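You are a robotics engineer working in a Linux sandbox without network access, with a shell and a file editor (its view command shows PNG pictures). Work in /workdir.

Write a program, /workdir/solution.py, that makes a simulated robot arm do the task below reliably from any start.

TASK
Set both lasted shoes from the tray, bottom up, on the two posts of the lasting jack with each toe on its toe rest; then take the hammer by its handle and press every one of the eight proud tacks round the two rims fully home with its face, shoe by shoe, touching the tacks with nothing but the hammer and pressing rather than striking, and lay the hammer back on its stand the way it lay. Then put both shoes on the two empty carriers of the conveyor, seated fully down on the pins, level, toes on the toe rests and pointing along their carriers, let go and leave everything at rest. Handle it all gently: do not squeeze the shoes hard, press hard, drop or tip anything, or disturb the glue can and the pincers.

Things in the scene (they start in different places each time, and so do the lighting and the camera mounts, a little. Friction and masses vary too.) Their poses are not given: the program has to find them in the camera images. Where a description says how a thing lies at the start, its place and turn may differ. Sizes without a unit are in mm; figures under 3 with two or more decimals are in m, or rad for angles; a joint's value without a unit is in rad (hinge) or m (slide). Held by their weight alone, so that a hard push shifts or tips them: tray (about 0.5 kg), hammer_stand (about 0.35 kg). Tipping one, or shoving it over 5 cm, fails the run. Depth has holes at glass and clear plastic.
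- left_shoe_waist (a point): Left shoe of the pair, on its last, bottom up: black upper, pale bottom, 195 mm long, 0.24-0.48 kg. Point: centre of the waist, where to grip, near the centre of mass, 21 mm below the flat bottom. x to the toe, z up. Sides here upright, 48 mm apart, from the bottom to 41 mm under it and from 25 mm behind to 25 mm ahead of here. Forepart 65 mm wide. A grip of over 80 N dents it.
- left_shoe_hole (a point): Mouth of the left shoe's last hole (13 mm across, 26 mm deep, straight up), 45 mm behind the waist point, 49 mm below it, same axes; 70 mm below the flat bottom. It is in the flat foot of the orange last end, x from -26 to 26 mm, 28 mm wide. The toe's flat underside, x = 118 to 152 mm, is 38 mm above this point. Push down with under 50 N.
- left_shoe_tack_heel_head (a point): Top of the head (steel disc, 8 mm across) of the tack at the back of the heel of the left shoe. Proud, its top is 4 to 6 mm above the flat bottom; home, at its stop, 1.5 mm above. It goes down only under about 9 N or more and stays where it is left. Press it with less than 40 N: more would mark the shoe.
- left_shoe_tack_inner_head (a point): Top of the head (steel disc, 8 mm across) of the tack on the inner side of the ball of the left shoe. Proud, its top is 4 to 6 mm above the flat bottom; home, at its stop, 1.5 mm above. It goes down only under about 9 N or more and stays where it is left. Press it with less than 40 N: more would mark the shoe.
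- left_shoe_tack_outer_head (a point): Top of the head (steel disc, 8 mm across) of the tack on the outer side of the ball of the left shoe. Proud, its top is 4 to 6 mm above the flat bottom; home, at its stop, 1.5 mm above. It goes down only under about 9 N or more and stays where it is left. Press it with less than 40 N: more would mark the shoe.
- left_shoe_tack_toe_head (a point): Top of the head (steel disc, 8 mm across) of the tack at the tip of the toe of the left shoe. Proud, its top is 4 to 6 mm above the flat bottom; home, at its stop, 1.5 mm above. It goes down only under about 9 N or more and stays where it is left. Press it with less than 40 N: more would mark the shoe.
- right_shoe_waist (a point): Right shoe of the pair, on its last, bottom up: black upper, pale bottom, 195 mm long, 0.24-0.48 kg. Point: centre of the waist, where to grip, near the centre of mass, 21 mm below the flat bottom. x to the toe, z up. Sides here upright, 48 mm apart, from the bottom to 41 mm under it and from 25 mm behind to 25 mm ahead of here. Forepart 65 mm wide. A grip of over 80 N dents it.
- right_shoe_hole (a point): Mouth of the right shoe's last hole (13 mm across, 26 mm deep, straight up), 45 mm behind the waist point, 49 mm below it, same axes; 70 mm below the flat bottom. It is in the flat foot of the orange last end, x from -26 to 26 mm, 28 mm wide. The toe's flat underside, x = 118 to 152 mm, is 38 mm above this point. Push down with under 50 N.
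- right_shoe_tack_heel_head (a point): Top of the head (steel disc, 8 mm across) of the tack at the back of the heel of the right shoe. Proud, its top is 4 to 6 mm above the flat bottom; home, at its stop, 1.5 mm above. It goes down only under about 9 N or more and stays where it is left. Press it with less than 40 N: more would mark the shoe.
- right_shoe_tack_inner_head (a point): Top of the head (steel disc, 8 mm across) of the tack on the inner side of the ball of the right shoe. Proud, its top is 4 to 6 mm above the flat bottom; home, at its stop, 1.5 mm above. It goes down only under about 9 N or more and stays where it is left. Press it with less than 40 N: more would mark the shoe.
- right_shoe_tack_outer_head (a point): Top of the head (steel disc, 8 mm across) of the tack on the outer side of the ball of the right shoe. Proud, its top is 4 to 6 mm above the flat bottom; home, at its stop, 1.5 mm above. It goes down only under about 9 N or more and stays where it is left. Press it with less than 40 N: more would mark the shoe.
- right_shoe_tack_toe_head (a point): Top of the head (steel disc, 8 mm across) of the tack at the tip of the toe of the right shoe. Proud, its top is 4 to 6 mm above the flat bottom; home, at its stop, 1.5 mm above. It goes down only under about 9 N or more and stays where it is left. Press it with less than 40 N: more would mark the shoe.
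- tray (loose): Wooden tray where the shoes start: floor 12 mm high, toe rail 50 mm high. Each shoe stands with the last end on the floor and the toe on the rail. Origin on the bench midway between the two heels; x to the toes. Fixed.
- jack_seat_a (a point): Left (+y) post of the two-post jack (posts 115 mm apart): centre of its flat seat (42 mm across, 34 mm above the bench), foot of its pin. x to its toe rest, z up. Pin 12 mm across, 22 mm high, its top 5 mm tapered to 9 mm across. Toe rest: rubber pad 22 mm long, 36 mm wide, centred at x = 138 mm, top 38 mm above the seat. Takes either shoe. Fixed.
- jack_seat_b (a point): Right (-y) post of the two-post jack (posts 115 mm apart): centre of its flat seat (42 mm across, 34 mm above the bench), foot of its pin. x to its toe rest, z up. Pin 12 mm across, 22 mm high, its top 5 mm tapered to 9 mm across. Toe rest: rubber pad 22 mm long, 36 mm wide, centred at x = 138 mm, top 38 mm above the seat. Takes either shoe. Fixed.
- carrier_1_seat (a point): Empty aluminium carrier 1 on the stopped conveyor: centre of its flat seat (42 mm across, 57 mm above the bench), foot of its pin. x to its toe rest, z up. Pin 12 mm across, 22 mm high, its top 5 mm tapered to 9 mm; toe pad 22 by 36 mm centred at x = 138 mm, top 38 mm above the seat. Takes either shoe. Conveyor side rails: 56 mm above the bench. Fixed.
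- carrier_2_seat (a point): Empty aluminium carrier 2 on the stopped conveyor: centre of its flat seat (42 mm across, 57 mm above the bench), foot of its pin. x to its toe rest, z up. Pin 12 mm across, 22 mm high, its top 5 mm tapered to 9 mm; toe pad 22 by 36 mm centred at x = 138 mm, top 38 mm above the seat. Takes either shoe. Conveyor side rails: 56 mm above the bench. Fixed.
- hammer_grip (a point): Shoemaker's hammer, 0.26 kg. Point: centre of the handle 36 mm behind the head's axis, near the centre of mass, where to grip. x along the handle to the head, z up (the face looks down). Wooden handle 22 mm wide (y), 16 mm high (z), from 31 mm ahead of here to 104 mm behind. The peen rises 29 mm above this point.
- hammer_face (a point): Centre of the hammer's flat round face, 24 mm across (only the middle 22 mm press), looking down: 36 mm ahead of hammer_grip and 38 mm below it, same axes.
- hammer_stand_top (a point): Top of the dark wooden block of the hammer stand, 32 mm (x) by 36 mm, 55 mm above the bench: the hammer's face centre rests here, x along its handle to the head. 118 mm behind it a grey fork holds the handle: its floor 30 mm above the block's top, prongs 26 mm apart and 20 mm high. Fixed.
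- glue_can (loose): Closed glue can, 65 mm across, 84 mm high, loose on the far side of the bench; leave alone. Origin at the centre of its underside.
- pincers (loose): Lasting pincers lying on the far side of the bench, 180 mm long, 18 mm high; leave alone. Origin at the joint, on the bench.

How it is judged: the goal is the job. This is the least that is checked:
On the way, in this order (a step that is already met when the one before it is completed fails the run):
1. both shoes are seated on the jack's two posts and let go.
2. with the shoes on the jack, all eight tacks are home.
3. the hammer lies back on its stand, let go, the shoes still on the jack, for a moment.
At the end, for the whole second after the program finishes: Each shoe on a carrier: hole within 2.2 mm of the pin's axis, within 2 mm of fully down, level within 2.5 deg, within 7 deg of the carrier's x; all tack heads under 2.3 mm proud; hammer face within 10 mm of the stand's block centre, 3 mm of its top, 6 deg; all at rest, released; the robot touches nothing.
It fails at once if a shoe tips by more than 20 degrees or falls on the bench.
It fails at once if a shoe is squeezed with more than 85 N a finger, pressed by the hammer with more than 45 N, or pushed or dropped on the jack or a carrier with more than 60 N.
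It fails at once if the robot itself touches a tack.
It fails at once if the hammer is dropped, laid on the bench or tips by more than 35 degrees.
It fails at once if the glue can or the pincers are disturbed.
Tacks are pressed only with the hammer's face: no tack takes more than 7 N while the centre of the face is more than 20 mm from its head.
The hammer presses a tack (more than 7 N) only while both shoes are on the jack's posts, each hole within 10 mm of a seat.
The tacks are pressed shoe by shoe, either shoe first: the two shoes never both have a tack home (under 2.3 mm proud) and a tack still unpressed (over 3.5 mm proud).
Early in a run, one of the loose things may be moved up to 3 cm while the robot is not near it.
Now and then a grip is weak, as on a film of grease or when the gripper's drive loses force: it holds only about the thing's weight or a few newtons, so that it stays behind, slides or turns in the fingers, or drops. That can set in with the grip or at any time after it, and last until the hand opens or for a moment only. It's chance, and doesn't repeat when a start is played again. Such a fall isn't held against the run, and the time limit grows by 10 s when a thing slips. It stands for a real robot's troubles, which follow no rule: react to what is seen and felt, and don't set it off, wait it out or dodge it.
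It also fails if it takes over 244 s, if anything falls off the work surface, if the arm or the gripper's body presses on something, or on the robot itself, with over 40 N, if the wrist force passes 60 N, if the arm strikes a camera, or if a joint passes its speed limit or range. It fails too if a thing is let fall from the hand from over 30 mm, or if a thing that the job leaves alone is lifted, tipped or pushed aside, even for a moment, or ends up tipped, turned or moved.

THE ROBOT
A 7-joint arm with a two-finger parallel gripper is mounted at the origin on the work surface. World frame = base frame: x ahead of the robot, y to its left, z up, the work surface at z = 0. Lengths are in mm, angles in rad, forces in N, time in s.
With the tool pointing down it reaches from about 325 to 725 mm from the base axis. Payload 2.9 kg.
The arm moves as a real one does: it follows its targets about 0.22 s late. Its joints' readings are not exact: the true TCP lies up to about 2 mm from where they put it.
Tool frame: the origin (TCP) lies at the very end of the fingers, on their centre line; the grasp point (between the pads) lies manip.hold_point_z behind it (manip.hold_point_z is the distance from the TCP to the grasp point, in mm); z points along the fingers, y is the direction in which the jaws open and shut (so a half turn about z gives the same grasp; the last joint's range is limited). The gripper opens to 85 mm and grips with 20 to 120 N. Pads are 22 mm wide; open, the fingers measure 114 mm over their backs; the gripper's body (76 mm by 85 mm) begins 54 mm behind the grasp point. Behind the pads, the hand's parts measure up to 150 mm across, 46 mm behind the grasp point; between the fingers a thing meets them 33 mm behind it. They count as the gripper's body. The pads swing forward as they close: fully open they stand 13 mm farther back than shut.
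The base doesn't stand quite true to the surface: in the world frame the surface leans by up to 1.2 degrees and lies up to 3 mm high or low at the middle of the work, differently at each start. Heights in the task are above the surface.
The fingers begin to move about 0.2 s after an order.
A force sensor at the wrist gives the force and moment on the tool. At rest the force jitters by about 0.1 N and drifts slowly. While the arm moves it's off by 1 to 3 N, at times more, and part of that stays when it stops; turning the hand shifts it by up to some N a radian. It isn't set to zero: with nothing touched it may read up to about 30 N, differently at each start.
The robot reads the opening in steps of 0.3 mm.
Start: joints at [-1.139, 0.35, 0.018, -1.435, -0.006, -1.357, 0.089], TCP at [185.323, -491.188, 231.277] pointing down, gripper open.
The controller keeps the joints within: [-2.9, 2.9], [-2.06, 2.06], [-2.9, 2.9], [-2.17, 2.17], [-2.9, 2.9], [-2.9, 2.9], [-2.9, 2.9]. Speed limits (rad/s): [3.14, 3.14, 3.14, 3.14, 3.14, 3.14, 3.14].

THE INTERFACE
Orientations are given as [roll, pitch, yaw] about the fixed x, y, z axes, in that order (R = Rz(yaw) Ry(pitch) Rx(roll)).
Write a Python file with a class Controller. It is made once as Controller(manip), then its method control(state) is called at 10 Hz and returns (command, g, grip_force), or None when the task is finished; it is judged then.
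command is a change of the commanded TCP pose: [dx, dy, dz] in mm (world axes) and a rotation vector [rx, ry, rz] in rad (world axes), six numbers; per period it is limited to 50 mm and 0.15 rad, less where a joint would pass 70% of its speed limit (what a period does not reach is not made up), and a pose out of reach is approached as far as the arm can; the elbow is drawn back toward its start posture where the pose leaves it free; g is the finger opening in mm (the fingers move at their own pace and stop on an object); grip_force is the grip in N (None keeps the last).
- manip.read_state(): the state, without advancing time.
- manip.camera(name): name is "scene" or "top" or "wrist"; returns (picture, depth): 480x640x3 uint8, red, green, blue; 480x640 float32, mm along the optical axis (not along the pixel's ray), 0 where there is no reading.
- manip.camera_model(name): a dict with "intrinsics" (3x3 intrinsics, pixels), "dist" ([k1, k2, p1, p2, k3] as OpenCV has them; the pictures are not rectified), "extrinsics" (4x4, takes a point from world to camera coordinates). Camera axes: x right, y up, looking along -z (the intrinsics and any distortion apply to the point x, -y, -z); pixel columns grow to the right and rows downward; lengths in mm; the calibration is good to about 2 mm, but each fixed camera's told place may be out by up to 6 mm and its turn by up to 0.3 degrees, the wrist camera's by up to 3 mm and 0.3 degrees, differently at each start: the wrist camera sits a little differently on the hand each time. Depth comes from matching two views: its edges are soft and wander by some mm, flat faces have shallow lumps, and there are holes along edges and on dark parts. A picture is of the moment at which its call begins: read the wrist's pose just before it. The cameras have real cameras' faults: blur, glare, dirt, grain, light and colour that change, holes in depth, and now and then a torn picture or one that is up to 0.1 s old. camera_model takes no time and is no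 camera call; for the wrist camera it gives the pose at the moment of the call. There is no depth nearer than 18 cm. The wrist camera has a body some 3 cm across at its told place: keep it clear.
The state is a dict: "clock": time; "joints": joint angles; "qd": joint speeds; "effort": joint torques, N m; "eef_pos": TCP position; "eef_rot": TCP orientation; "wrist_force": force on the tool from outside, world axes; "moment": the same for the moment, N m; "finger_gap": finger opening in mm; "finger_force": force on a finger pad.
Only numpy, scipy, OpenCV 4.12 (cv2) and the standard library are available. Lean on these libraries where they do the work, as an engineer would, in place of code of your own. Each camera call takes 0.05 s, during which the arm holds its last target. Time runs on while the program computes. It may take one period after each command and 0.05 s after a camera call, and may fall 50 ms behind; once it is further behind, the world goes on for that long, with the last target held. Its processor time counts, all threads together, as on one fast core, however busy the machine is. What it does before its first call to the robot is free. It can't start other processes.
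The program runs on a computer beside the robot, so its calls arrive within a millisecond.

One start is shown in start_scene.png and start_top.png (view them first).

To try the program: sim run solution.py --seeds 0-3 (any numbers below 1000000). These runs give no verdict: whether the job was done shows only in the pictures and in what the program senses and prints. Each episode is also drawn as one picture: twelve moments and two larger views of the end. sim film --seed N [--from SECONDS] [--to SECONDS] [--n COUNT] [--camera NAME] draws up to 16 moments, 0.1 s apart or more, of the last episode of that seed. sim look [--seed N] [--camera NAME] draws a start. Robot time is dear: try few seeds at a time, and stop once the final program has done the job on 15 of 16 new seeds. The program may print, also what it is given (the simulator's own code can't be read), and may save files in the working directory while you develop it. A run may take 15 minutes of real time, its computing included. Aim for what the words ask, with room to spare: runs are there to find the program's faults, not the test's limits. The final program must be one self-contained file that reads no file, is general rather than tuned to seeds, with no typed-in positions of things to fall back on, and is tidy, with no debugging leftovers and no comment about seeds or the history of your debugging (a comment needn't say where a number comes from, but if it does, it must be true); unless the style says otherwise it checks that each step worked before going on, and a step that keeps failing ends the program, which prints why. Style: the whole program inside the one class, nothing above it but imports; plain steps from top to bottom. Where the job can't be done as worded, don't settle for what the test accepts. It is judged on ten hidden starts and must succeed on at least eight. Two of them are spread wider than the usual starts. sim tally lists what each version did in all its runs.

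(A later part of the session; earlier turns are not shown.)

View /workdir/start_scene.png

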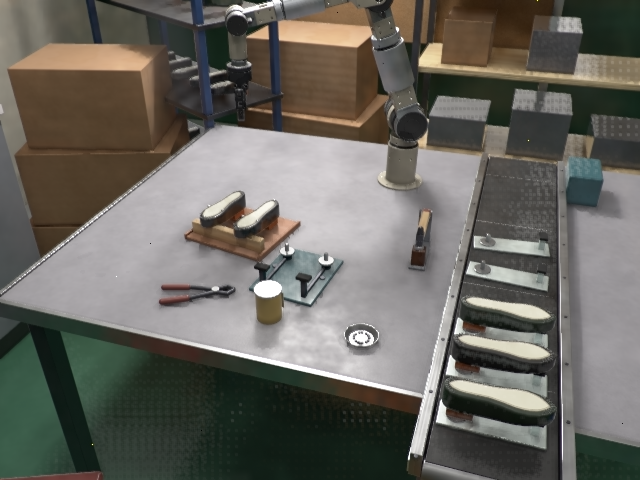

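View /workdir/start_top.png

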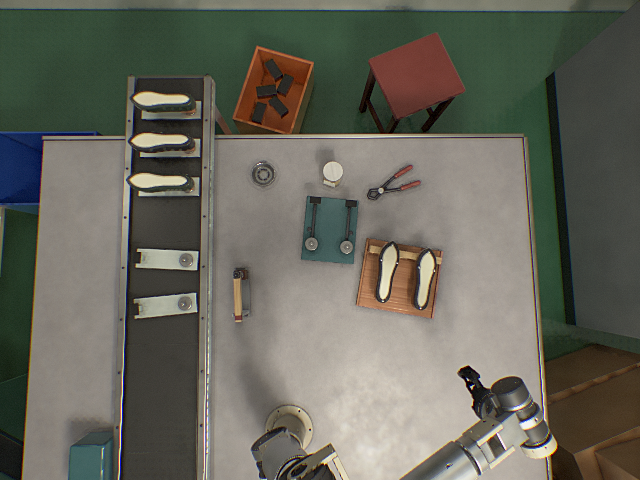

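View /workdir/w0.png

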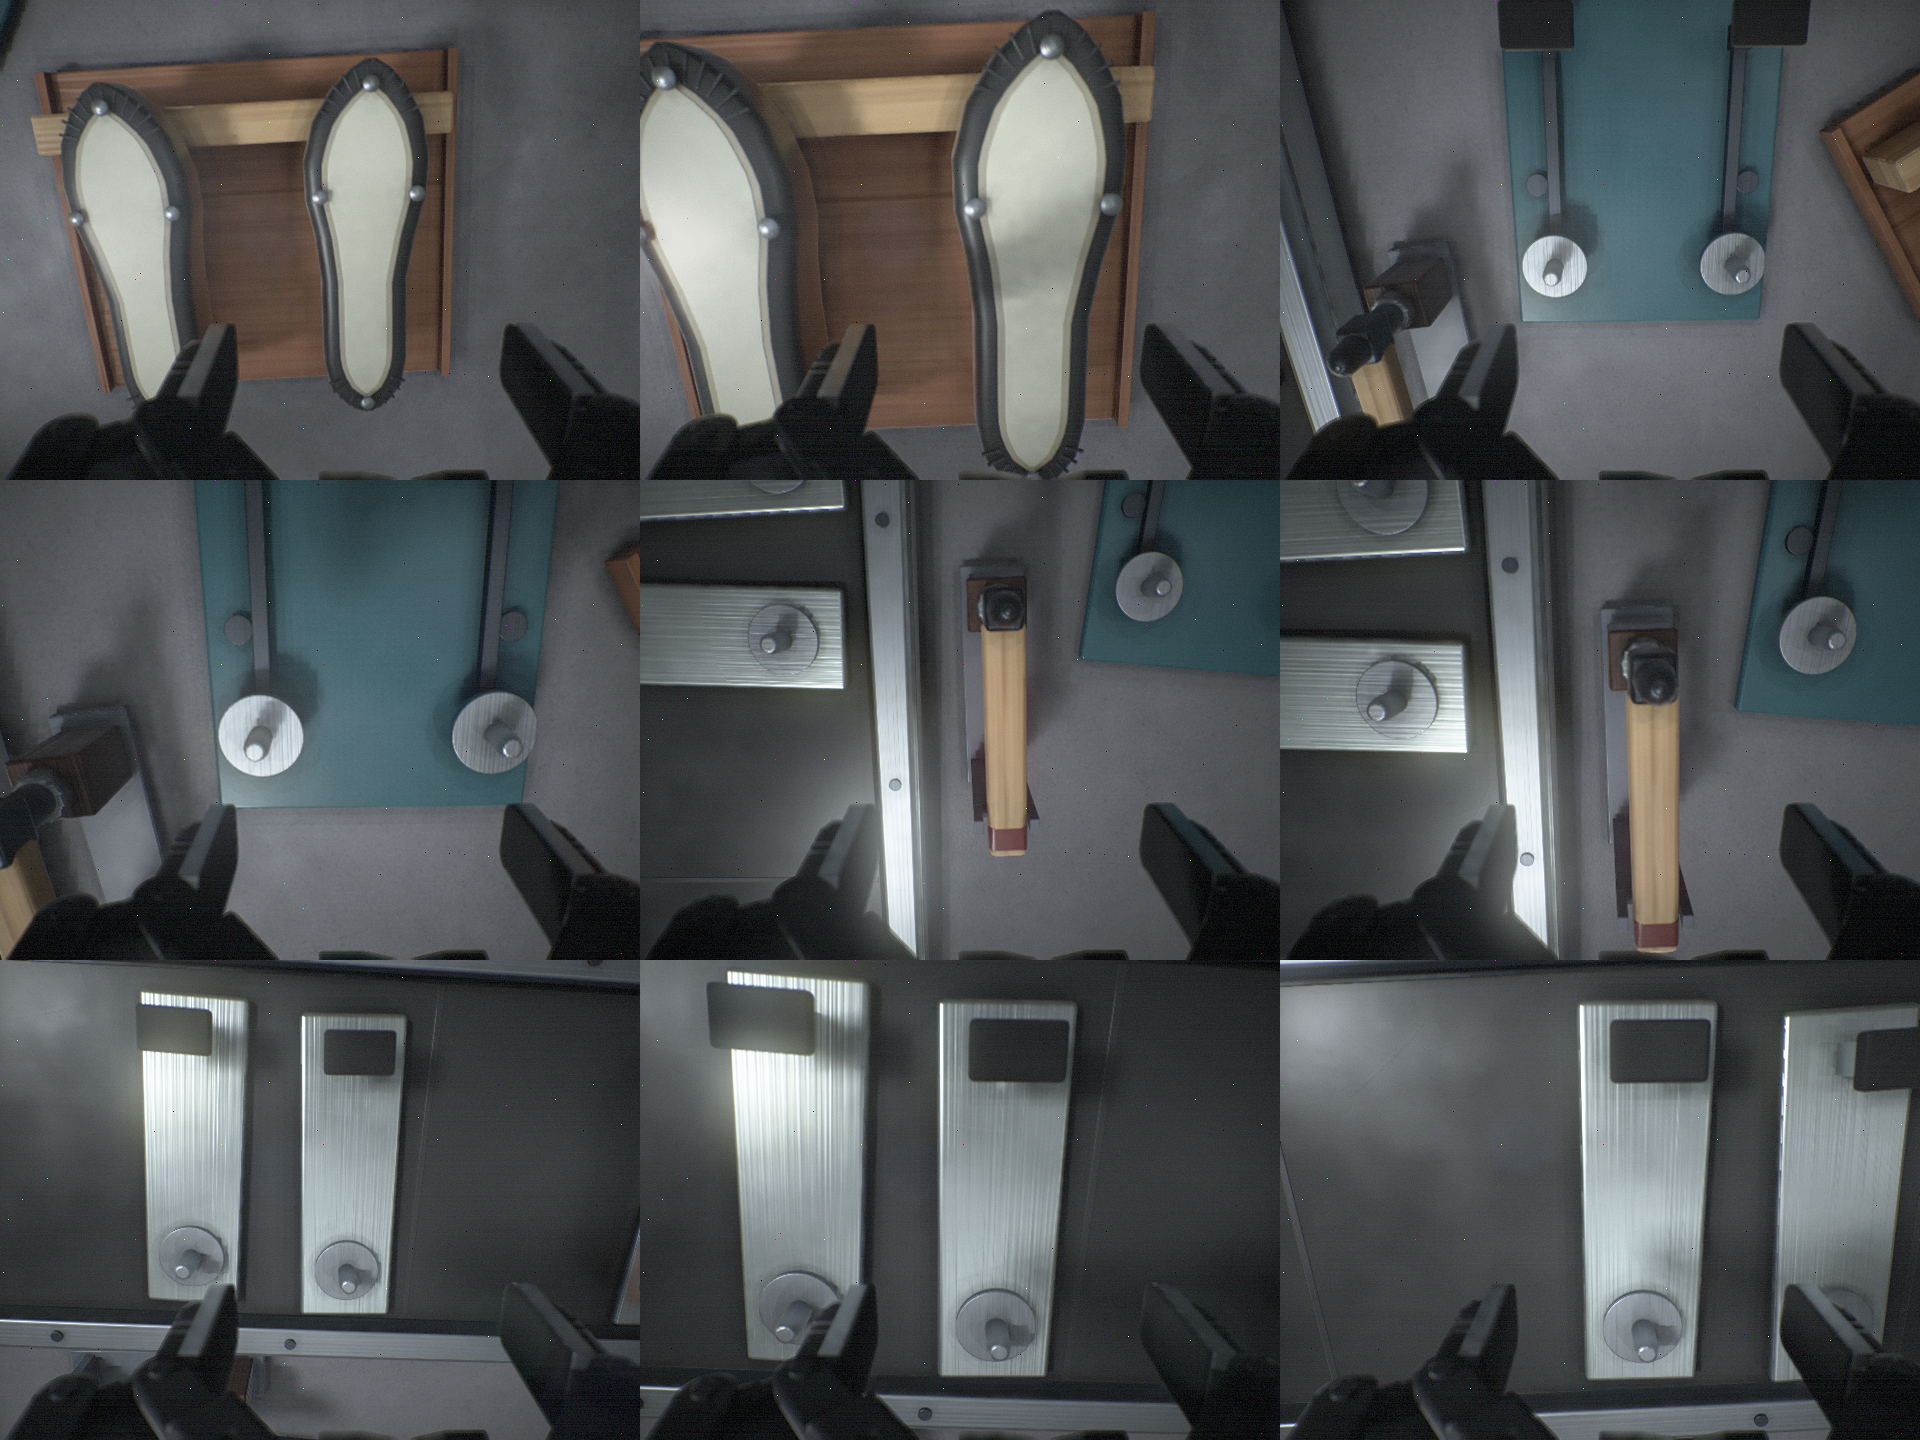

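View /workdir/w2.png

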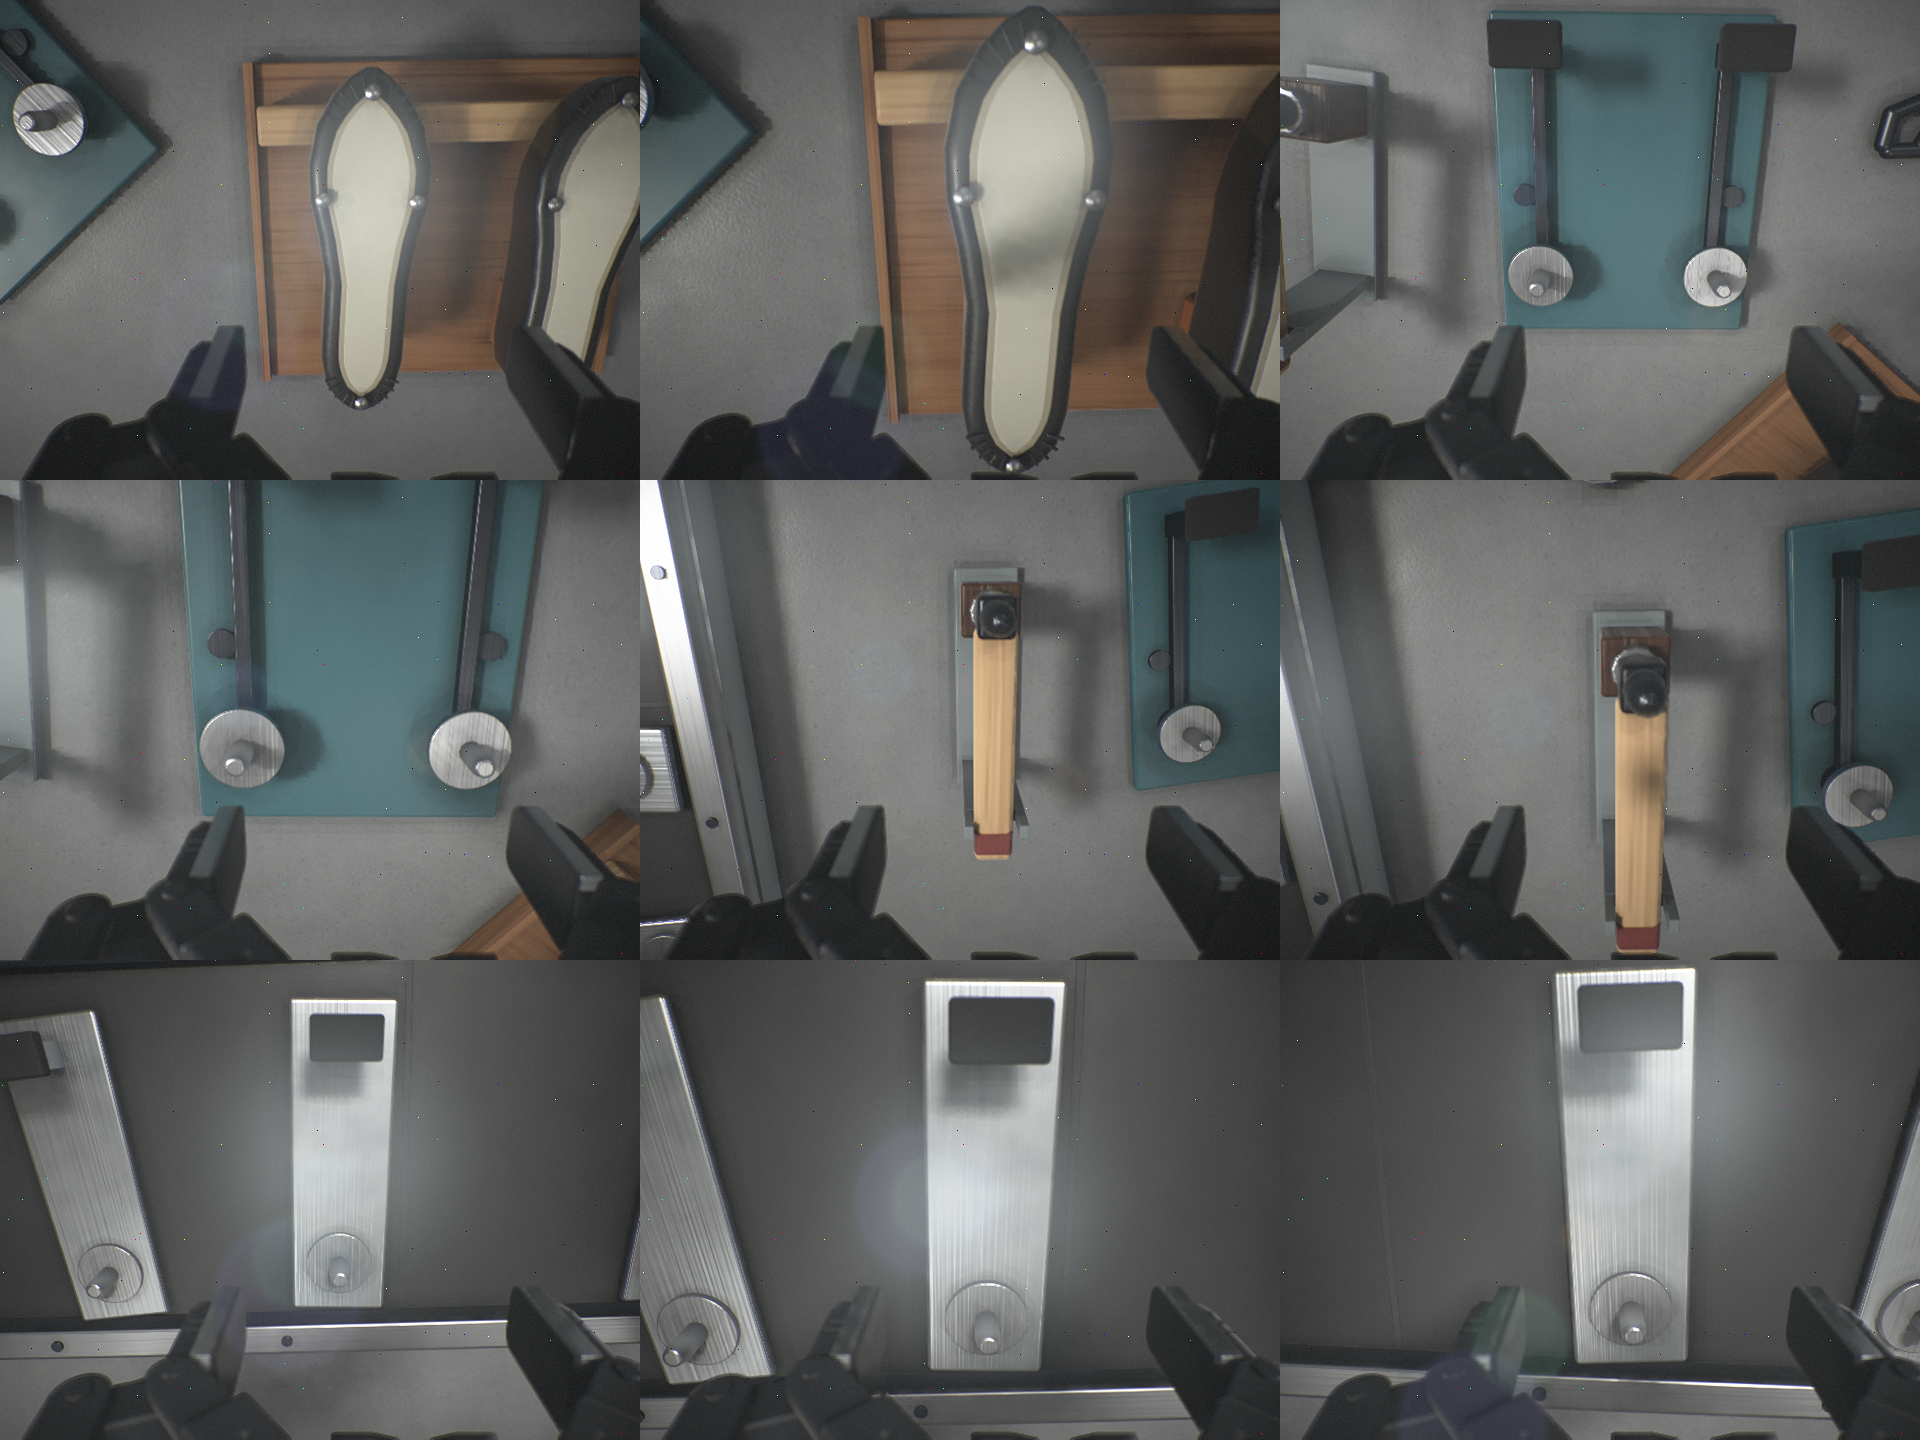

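```bash
cd /workdir; cat > v3.py <<'E'
import pickle,glob,cv2,numpy as np
from scipy.spatial.transform import Rotation as Ro
np.set_printoptions(precision=2,suppress=True,linewidth=200)
log,pics,F=pickle.load(open('d/w_619.pkl','rb'))
for st,cp,cr in log[20:48]+log[150:200]:
    print('%.2f'%st['clock'],cp,st['eef_pos']-cp,np.array(st['joints'])*100,np.array(st['wrist_force']))
for n,st,cm,im,de in pics[:8]:
    T=np.eye(4);T[:3,:3]=Ro.from_euler('xyz',st['eef_rot']).as_matrix();T[:3,3]=st['eef_pos']
    M=np.linalg.inv(cm['extrinsics']@T);print(M[:3,3],Ro.from_matrix(M[:3,:3]).as_rotvec()*1000)
def rect(cm,img,o,z,c,x0,x1,w,s=4):
    X,Y=np.meshgrid(np.arange(x1,x0,-1/s),np.arange(w,-w,-1/s),indexing='ij')
    ca,sa=np.cos(o[2]),np.sin(o[2]);X,Y=o[0]+ca*X-sa*Y,o[1]+sa*X+ca*Y
    P=np.stack([X,Y,z+c[0]*X+c[1]*Y+c[2],np.ones(X.shape)],-1).reshape(-1,4)@cm['extrinsics'].T
    uv=cv2.projectPoints(P[:,:3]*[1,-1,-1],np.zeros(3),np.zeros(3),cm['intrinsics'],cm['dist'])[0].reshape(*X.shape,2).astype('f')
    return cv2.remap(img,uv,None,cv2.INTER_CUBIC)
A=[];B=[]
for f in sorted(glob.glob('d/w_*.pkl')):
    log,pics,F=pickle.load(open(f,'rb'))
    for i in (0,1):
        n,st,cm,im,de=pics[2*i+1];A.append(rect(cm,im,F['sh'][i],82,F['plane'],-110,110,30)[...,::-1])
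    n,st,cm,im,de=pics[11];B.append(rect(cm,im,F['ham'],101,F['plane'],-110,110,30)[...,::-1])
    n,st,cm,im,de=pics[13];p=F['pin'][0];q=min(F['cp'],key=lambda c:np.linalg.norm(c-p));o=np.r_[p,np.arctan2(*(q-p)[::-1])]
    B.append(rect(cm,im,o,55,F['plane'],-45,175,30)[...,::-1])
cv2.imwrite('o.png',np.vstack([np.hstack(A),np.hstack(B)]))
E
python3 v3.py
```

View /workdir/o.png

```text
2.10 [ 463.93 -300.26  170.  ] [-18.85 -12.16   4.38] [ -67.37   39.72   19.79 -151.83   -8.3  -122.89   18.2 ] [ -0.13  -5.05 -20.64]
2.20 [ 463.93 -300.26  170.  ] [-10.53  -6.8    2.33] [ -65.77   40.7    19.95 -150.96   -8.55 -122.8    18.24] [ -0.71  -4.45 -20.58]
2.30 [ 463.93 -300.26  170.  ] [-4.81 -2.87  1.05] [ -64.58   41.36   19.94 -150.34   -8.63 -122.75   18.24] [ -0.01  -5.07 -20.16]
2.40 [ 463.93 -300.26  170.  ] [-1.27 -0.27  0.44] [ -63.69   41.75   19.77 -149.92   -8.62 -122.72   18.12] [ -0.6   -4.83 -19.94]
2.50 [ 463.93 -300.26  170.  ] [-0.71 -0.64  0.31] [ -63.08   41.97   19.12 -149.65   -8.63 -122.72   17.91] [ -0.76  -5.27 -20.36]
2.60 [ 463.93 -300.26  170.  ] [-0.69 -1.28  0.34] [ -62.56   42.11   18.45 -149.46   -8.62 -122.71   17.7 ] [ -0.82  -5.87 -20.05]
2.70 [ 463.93 -300.26  170.  ] [-0.42 -0.83  0.18] [ -62.09   42.22   17.82 -149.31   -8.21 -122.71   17.49] [ -0.88  -5.42 -19.92]
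2.80 [ 463.93 -300.26  170.  ] [-0.23 -0.52  0.11] [ -61.64   42.31   17.22 -149.17   -7.87 -122.71   17.29] [ -0.76  -5.08 -20.17]
2.90 [ 463.93 -300.26  170.  ] [-0.16 -0.33  0.07] [ -61.22   42.39   16.65 -149.04   -7.57 -122.71   17.1 ] [ -0.82  -5.25 -20.27]
3.00 [ 463.4  -299.9   167.21] [ 0.47 -0.56  2.85] [ -60.82   42.47   16.1  -148.92   -7.31 -122.71   16.91] [ -0.5   -5.27 -19.97]
3.15 [ 462.   -298.94  159.84] [ 1.85 -1.38 10.1 ] [ -60.3    42.57   15.39 -148.79   -6.98 -122.71   16.67] [ -0.14  -5.32 -19.91]
3.25 [ 460.02 -297.58  149.43] [ 4.45 -3.04 19.95] [ -59.98   42.67   14.94 -148.79   -6.79 -122.34   16.54] [ -0.84  -5.45 -19.95]
3.35 [ 457.74 -296.03  137.5 ] [ 8.29 -5.37 29.87] [ -59.58   42.84   14.39 -149.12   -6.61 -121.15   16.41] [  0.22  -6.01 -18.8 ]
3.45 [ 455.47 -294.48  125.57] [ 8.63 -5.54 34.1 ] [ -59.12   43.18   13.74 -150.72   -6.38 -119.39   16.3 ] [ -1.05  -4.78 -19.77]
3.55 [ 453.48 -293.12  115.16] [ 7.98 -5.18 34.36] [ -58.61   43.66   13.03 -152.84   -6.18 -117.04   16.2 ] [ -0.18  -4.98 -19.86]
3.65 [ 452.08 -292.16  107.79] [ 6.8  -4.38 30.5 ] [ -58.07   44.25   12.3  -155.12   -5.98 -114.32   16.12] [ -0.64  -5.96 -20.21]
3.75 [ 451.55 -291.8   105.  ] [ 4.9  -3.13 22.28] [ -57.54   44.9    11.59 -157.29   -5.79 -111.59   16.03] [ -1.16  -4.94 -19.62]
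3.85 [ 451.55 -291.8   105.  ] [ 2.81 -1.79 12.84] [ -57.06   45.5    10.93 -159.1    -5.6  -109.22   15.95] [ -1.14  -5.01 -19.32]
3.95 [ 451.55 -291.8   105.  ] [ 1.4  -0.86  6.31] [ -56.63   45.96   10.37 -160.32   -5.42 -107.56   15.84] [ -0.38  -4.92 -20.05]
4.05 [ 451.55 -291.8   105.  ] [ 0.68 -0.39  2.86] [ -56.28   46.23    9.89 -160.93   -5.25 -106.64   15.72] [ -0.02  -5.66 -20.49]
4.15 [ 451.55 -291.8   105.  ] [ 0.39 -0.22  1.33] [ -55.98   46.37    9.49 -161.16   -5.07 -106.2    15.58] [ -0.85  -5.19 -19.97]
4.25 [ 451.55 -291.8   105.  ] [ 0.23 -0.15  0.65] [ -55.7    46.47    9.11 -161.23   -4.9  -106.02   15.44] [ -0.71  -5.25 -20.1 ]
4.35 [ 451.55 -291.8   105.  ] [ 0.11 -0.04  0.29] [ -55.44   46.54    8.77 -161.23   -4.73 -105.94   15.31] [ -0.64  -5.24 -19.99]
4.45 [ 451.55 -291.8   105.  ] [-0.14  0.1  -0.02] [ -55.2    46.61    8.44 -161.23   -4.56 -105.92   15.18] [ -0.41  -5.06 -19.76]
4.55 [ 451.55 -291.8   105.  ] [-0.45  0.25 -0.3 ] [ -54.97   46.66    8.12 -161.23   -4.4  -105.91   15.05] [ -0.34  -5.1  -19.88]
4.65 [ 450.24 -294.21  106.51] [ 0.6   2.82 -2.05] [ -54.75   46.72    7.82 -161.23   -4.25 -105.91   14.92] [ -0.25  -5.32 -19.81]
4.80 [ 446.64 -300.83  110.66] [ 3.78  9.62 -6.52] [ -54.47   46.78    7.42 -161.23   -4.05 -105.91   14.74] [ -0.32  -5.   -19.88]
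4.90 [ 441.26 -310.72  116.87] [  8.43  18.79 -12.66] [ -54.45   46.79    7.15 -161.22   -3.9  -105.93   14.47] [ -0.69  -5.14 -20.44]
15.40 [ 619.58 -131.08  105.  ] [-1.67 -1.   -1.46] [ -33.27   65.05   31.16 -131.69  -19.48 -120.71 -163.11] [ -0.92  -5.   -19.66]
15.50 [ 619.58 -131.08  105.  ] [-1.42 -0.54 -0.83] [ -32.7    65.05   30.35 -131.42  -18.91 -120.74 -163.58] [ -1.15  -4.68 -19.62]
15.60 [ 619.58 -131.08  105.  ] [-0.74 -0.39  0.11] [ -32.15   65.05   29.52 -131.08  -18.37 -120.74 -163.96] [ -1.4   -5.13 -19.86]
15.70 [ 619.58 -131.08  105.  ] [-0.3  -0.27  0.87] [ -31.61   65.05   28.71 -130.79  -17.85 -120.74 -164.32] [ -0.9   -4.98 -19.77]
15.80 [ 619.58 -131.08  105.  ] [-0.02 -0.24  1.52] [ -31.1    65.05   27.92 -130.53  -17.34 -120.74 -164.65] [ -0.98  -4.79 -19.79]
15.95 [ 619.58 -131.08  105.  ] [ 0.25 -0.16  2.31] [ -30.43   65.05   26.87 -130.23  -16.69 -120.74 -165.02] [ -0.87  -5.01 -20.02]
16.05 [ 619.58 -131.08  105.  ] [ 0.35 -0.2   2.48] [ -29.97   65.11   26.14 -130.03  -16.24 -120.74 -164.85] [ -1.08  -4.98 -19.67]
16.15 [ 619.58 -131.08  105.  ] [ 0.04 -0.1   1.6 ] [ -29.35   65.34   25.13 -129.8   -15.6  -120.74 -163.42] [ -1.32  -5.31 -20.37]
16.25 [ 619.58 -131.08  105.  ] [-0.07  0.41  0.9 ] [ -28.52   65.58   23.87 -129.5   -14.76 -120.74 -160.54] [ -0.96  -5.41 -20.06]
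16.35 [ 619.58 -131.08  105.  ] [0.29 2.29 0.62] [ -27.49   65.79   22.55 -129.12  -13.73 -120.74 -156.11] [ -0.22  -5.38 -19.37]
16.45 [ 619.58 -131.08  105.  ] [0.78 4.57 0.47] [ -26.21   66.     20.9  -128.69  -12.46 -120.71 -150.21] [ -0.99  -4.71 -20.48]
16.55 [ 619.58 -131.08  105.  ] [0.4  3.89 0.41] [ -24.91   66.25   18.65 -128.21  -11.13 -120.7  -142.93] [ -0.76  -5.82 -20.28]
16.65 [ 619.58 -131.08  105.  ] [0.19 4.06 0.33] [ -23.46   66.54   16.31 -127.71   -9.64 -120.7  -134.49] [ -0.73  -5.32 -20.08]
16.75 [ 619.58 -131.08  105.  ] [-0.01  4.11  0.29] [ -21.96   66.85   13.86 -127.18   -8.08 -120.71 -125.12] [ -1.63  -5.52 -19.53]
16.85 [ 619.58 -131.08  105.  ] [0.11 4.17 0.23] [ -20.43   67.2    11.36 -126.64   -6.49 -120.62 -115.04] [ -0.68  -5.52 -19.96]
16.95 [ 619.58 -131.08  105.  ] [0.12 4.24 0.17] [ -18.91   67.56    8.87 -126.11   -4.89 -120.59 -104.49] [ -0.39  -5.33 -19.9 ]
17.05 [ 619.58 -131.08  105.  ] [0.13 4.3  0.13] [ -17.44   67.94    6.44 -125.58   -3.33 -120.57  -93.7 ] [ -0.69  -4.73 -19.83]
17.15 [ 619.58 -131.08  105.  ] [0.14 4.35 0.07] [ -16.04   68.33    4.12 -125.08   -1.83 -120.57  -82.94] [ -1.63  -4.89 -20.34]
17.25 [ 619.58 -131.08  105.  ] [0.22 4.39 0.05] [ -14.75   68.7     1.97 -124.61   -0.44 -120.57  -72.47] [ -0.58  -4.57 -20.28]
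17.35 [ 619.58 -131.08  105.  ] [0.32 4.41 0.03] [ -13.6    69.06    0.04 -124.19    0.82 -120.57  -62.78] [ -0.92  -3.75 -20.31]
17.45 [ 619.58 -131.08  105.  ] [0.46 4.46 0.  ] [ -12.6    69.38   -1.64 -123.82    1.92 -120.57  -53.86] [ -0.48  -4.79 -21.06]
17.55 [ 619.58 -131.08  105.  ] [ 0.59  4.47 -0.01] [ -11.79   69.65   -3.   -123.52    2.81 -120.57  -45.96] [ -0.53  -4.79 -19.86]
17.65 [ 619.58 -131.08  105.  ] [ 0.7  4.5 -0. ] [ -11.18   69.85   -4.02 -123.29    3.47 -120.57  -39.33] [ -0.75  -5.49 -19.75]
17.75 [ 619.58 -131.08  105.  ] [ 0.78  4.54 -0.01] [ -10.79   69.98   -4.66 -123.15    3.88 -120.57  -34.21] [ -1.2   -5.32 -21.05]
17.85 [ 619.58 -131.08  105.  ] [ 0.76  4.49 -0.02] [ -10.66   70.03   -4.89 -123.11    4.01 -120.57  -30.87] [ -0.82  -4.91 -19.89]
17.95 [ 619.58 -131.08  105.  ] [0.62 3.87 0.08] [ -10.68   70.02   -4.97 -123.1     4.   -120.57  -29.29] [ -1.04  -5.45 -20.13]
18.05 [ 619.58 -131.08  105.  ] [0.66 4.04 0.04] [ -10.66   70.03   -4.96 -123.1     4.01 -120.57  -28.5 ] [ -0.45  -4.85 -19.83]
18.15 [ 619.58 -131.08  105.  ] [0.64 1.83 0.15] [ -10.93   70.02   -4.9  -123.11    3.74 -120.47  -28.08] [ -0.64  -5.2  -20.43]
18.25 [ 619.58 -131.08  105.  ] [ 1.    0.71 -0.01] [ -11.28   70.03   -4.46 -123.11    3.28 -120.39  -27.83] [ -0.54  -4.8  -19.65]
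18.35 [ 619.58 -131.08  105.  ] [ 1.5   0.43 -0.23] [ -11.6    70.03   -3.94 -123.11    2.88 -120.33  -27.62] [ -0.42  -5.04 -19.98]
18.45 [ 619.58 -131.08  105.  ] [ 0.99  0.22 -1.24] [ -11.91   70.03   -3.44 -123.32    2.5  -120.27  -27.45] [ -0.63  -4.64 -20.09]
18.55 [ 619.58 -131.08  105.  ] [ 0.29  0.09 -2.29] [ -12.19   70.03   -2.98 -123.57    2.16 -120.23  -27.28] [ -0.9   -4.56 -20.6 ]
18.70 [ 619.58 -131.08  105.  ] [-0.02 -0.03 -1.71] [ -12.54   69.76   -2.4  -123.82    1.74 -120.19  -26.99] [ -0.67  -5.39 -19.83]
18.80 [ 619.58 -131.08  105.  ] [-0.   -0.05 -0.96] [ -12.66   69.57   -2.18 -123.91    1.57 -120.18  -26.32] [ -0.49  -4.82 -19.9 ]
18.90 [ 619.58 -131.08  105.  ] [ 0.04 -0.05 -0.48] [ -12.67   69.48   -2.16 -123.93    1.55 -120.17  -24.52] [ -0.57  -4.91 -20.31]
19.00 [ 619.58 -131.08  105.  ] [ 0.01 -0.1  -0.47] [ -12.65   69.48   -2.19 -123.93    1.55 -120.17  -21.23] [ -0.55  -4.68 -20.92]
19.10 [ 619.58 -131.08  105.  ] [-0.47 -1.14 -0.04] [ -12.34   69.48   -2.76 -123.93    1.6  -120.17  -16.38] [ -0.42  -5.51 -20.29]
19.20 [ 619.58 -131.08  105.  ] [-1.19 -1.4   0.44] [ -11.8    69.48   -3.75 -123.93    2.22 -120.18  -10.01] [ -1.2   -5.5  -20.06]
19.30 [ 619.58 -131.08  105.  ] [-1.98 -1.3   1.03] [ -11.08   69.48   -4.98 -123.93    3.04 -120.18   -2.34] [ -0.54  -5.35 -20.25]
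19.40 [ 619.58 -131.08  105.  ] [-1.68 -1.41  2.65] [ -10.24   69.53   -6.42 -123.6     3.98 -120.23    6.43] [ -0.85  -5.03 -20.08]
19.50 [ 619.58 -131.08  105.  ] [-1.29 -1.46  2.92] [  -9.33   69.84   -8.   -123.21    5.04 -120.23   16.09] [ -0.24  -5.32 -20.65]
19.60 [ 619.58 -131.08  105.  ] [-1.18 -1.45  2.96] [  -8.38   70.24   -9.65 -122.79    6.16 -120.34   26.4 ] [ -0.87  -5.78 -20.31]
19.70 [ 619.58 -131.08  105.  ] [-1.21 -1.46  2.93] [  -7.43   70.66  -11.33 -122.34    7.3  -120.52   37.12] [ -0.94  -5.38 -20.35]
19.80 [ 619.58 -131.08  105.  ] [-1.22 -1.43  2.89] [  -6.5    71.1   -12.97 -121.89    8.43 -120.71   48.01] [ -0.71  -5.31 -19.72]
19.90 [ 619.58 -131.08  105.  ] [-1.21 -1.41  2.9 ] [  -5.63   71.52  -14.52 -121.46    9.51 -120.9    58.84] [ -1.75  -4.66 -20.31]
20.00 [ 619.58 -131.08  105.  ] [-1.23 -1.42  2.85] [  -4.86   71.93  -15.94 -121.06   10.5  -121.11   69.36] [ -1.09  -6.22 -20.06]
20.10 [ 619.58 -131.08  105.  ] [-1.24 -1.42  2.83] [  -4.19   72.29  -17.17 -120.69   11.37 -121.3    79.34] [ -0.81  -5.15 -20.34]
20.20 [ 619.58 -131.08  105.  ] [-1.23 -1.35  2.82] [  -3.65   72.59  -18.17 -120.39   12.08 -121.47   88.53] [ -0.48  -4.47 -20.18]
20.30 [ 619.58 -131.08  105.  ] [-1.23 -1.37  2.8 ] [  -3.26   72.82  -18.89 -120.15   12.59 -121.61   96.67] [ -0.68  -5.58 -20.09]
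20.40 [ 619.58 -131.08  105.  ] [-1.23 -1.36  2.8 ] [  -3.04   72.96  -19.3  -120.     12.88 -121.71  103.55] [ -0.13  -5.16 -20.18]
[  77.7   -15.64 -143.2 ] [2053.57 2054.89  321.39]
[  77.7   -15.65 -143.21] [2053.59 2054.88  321.36]
[  77.71  -15.66 -143.23] [2053.64 2054.92  321.33]
[  77.71  -15.63 -143.23] [2053.59 2054.95  321.31]
[  77.71  -15.66 -143.24] [2053.65 2054.91  321.3 ]
[  77.71  -15.67 -143.23] [2053.64 2054.85  321.29]
[  77.73  -15.65 -143.22] [2053.66 2054.83  321.31]
[  77.71  -15.67 -143.22] [2053.66 2054.85  321.35]
```

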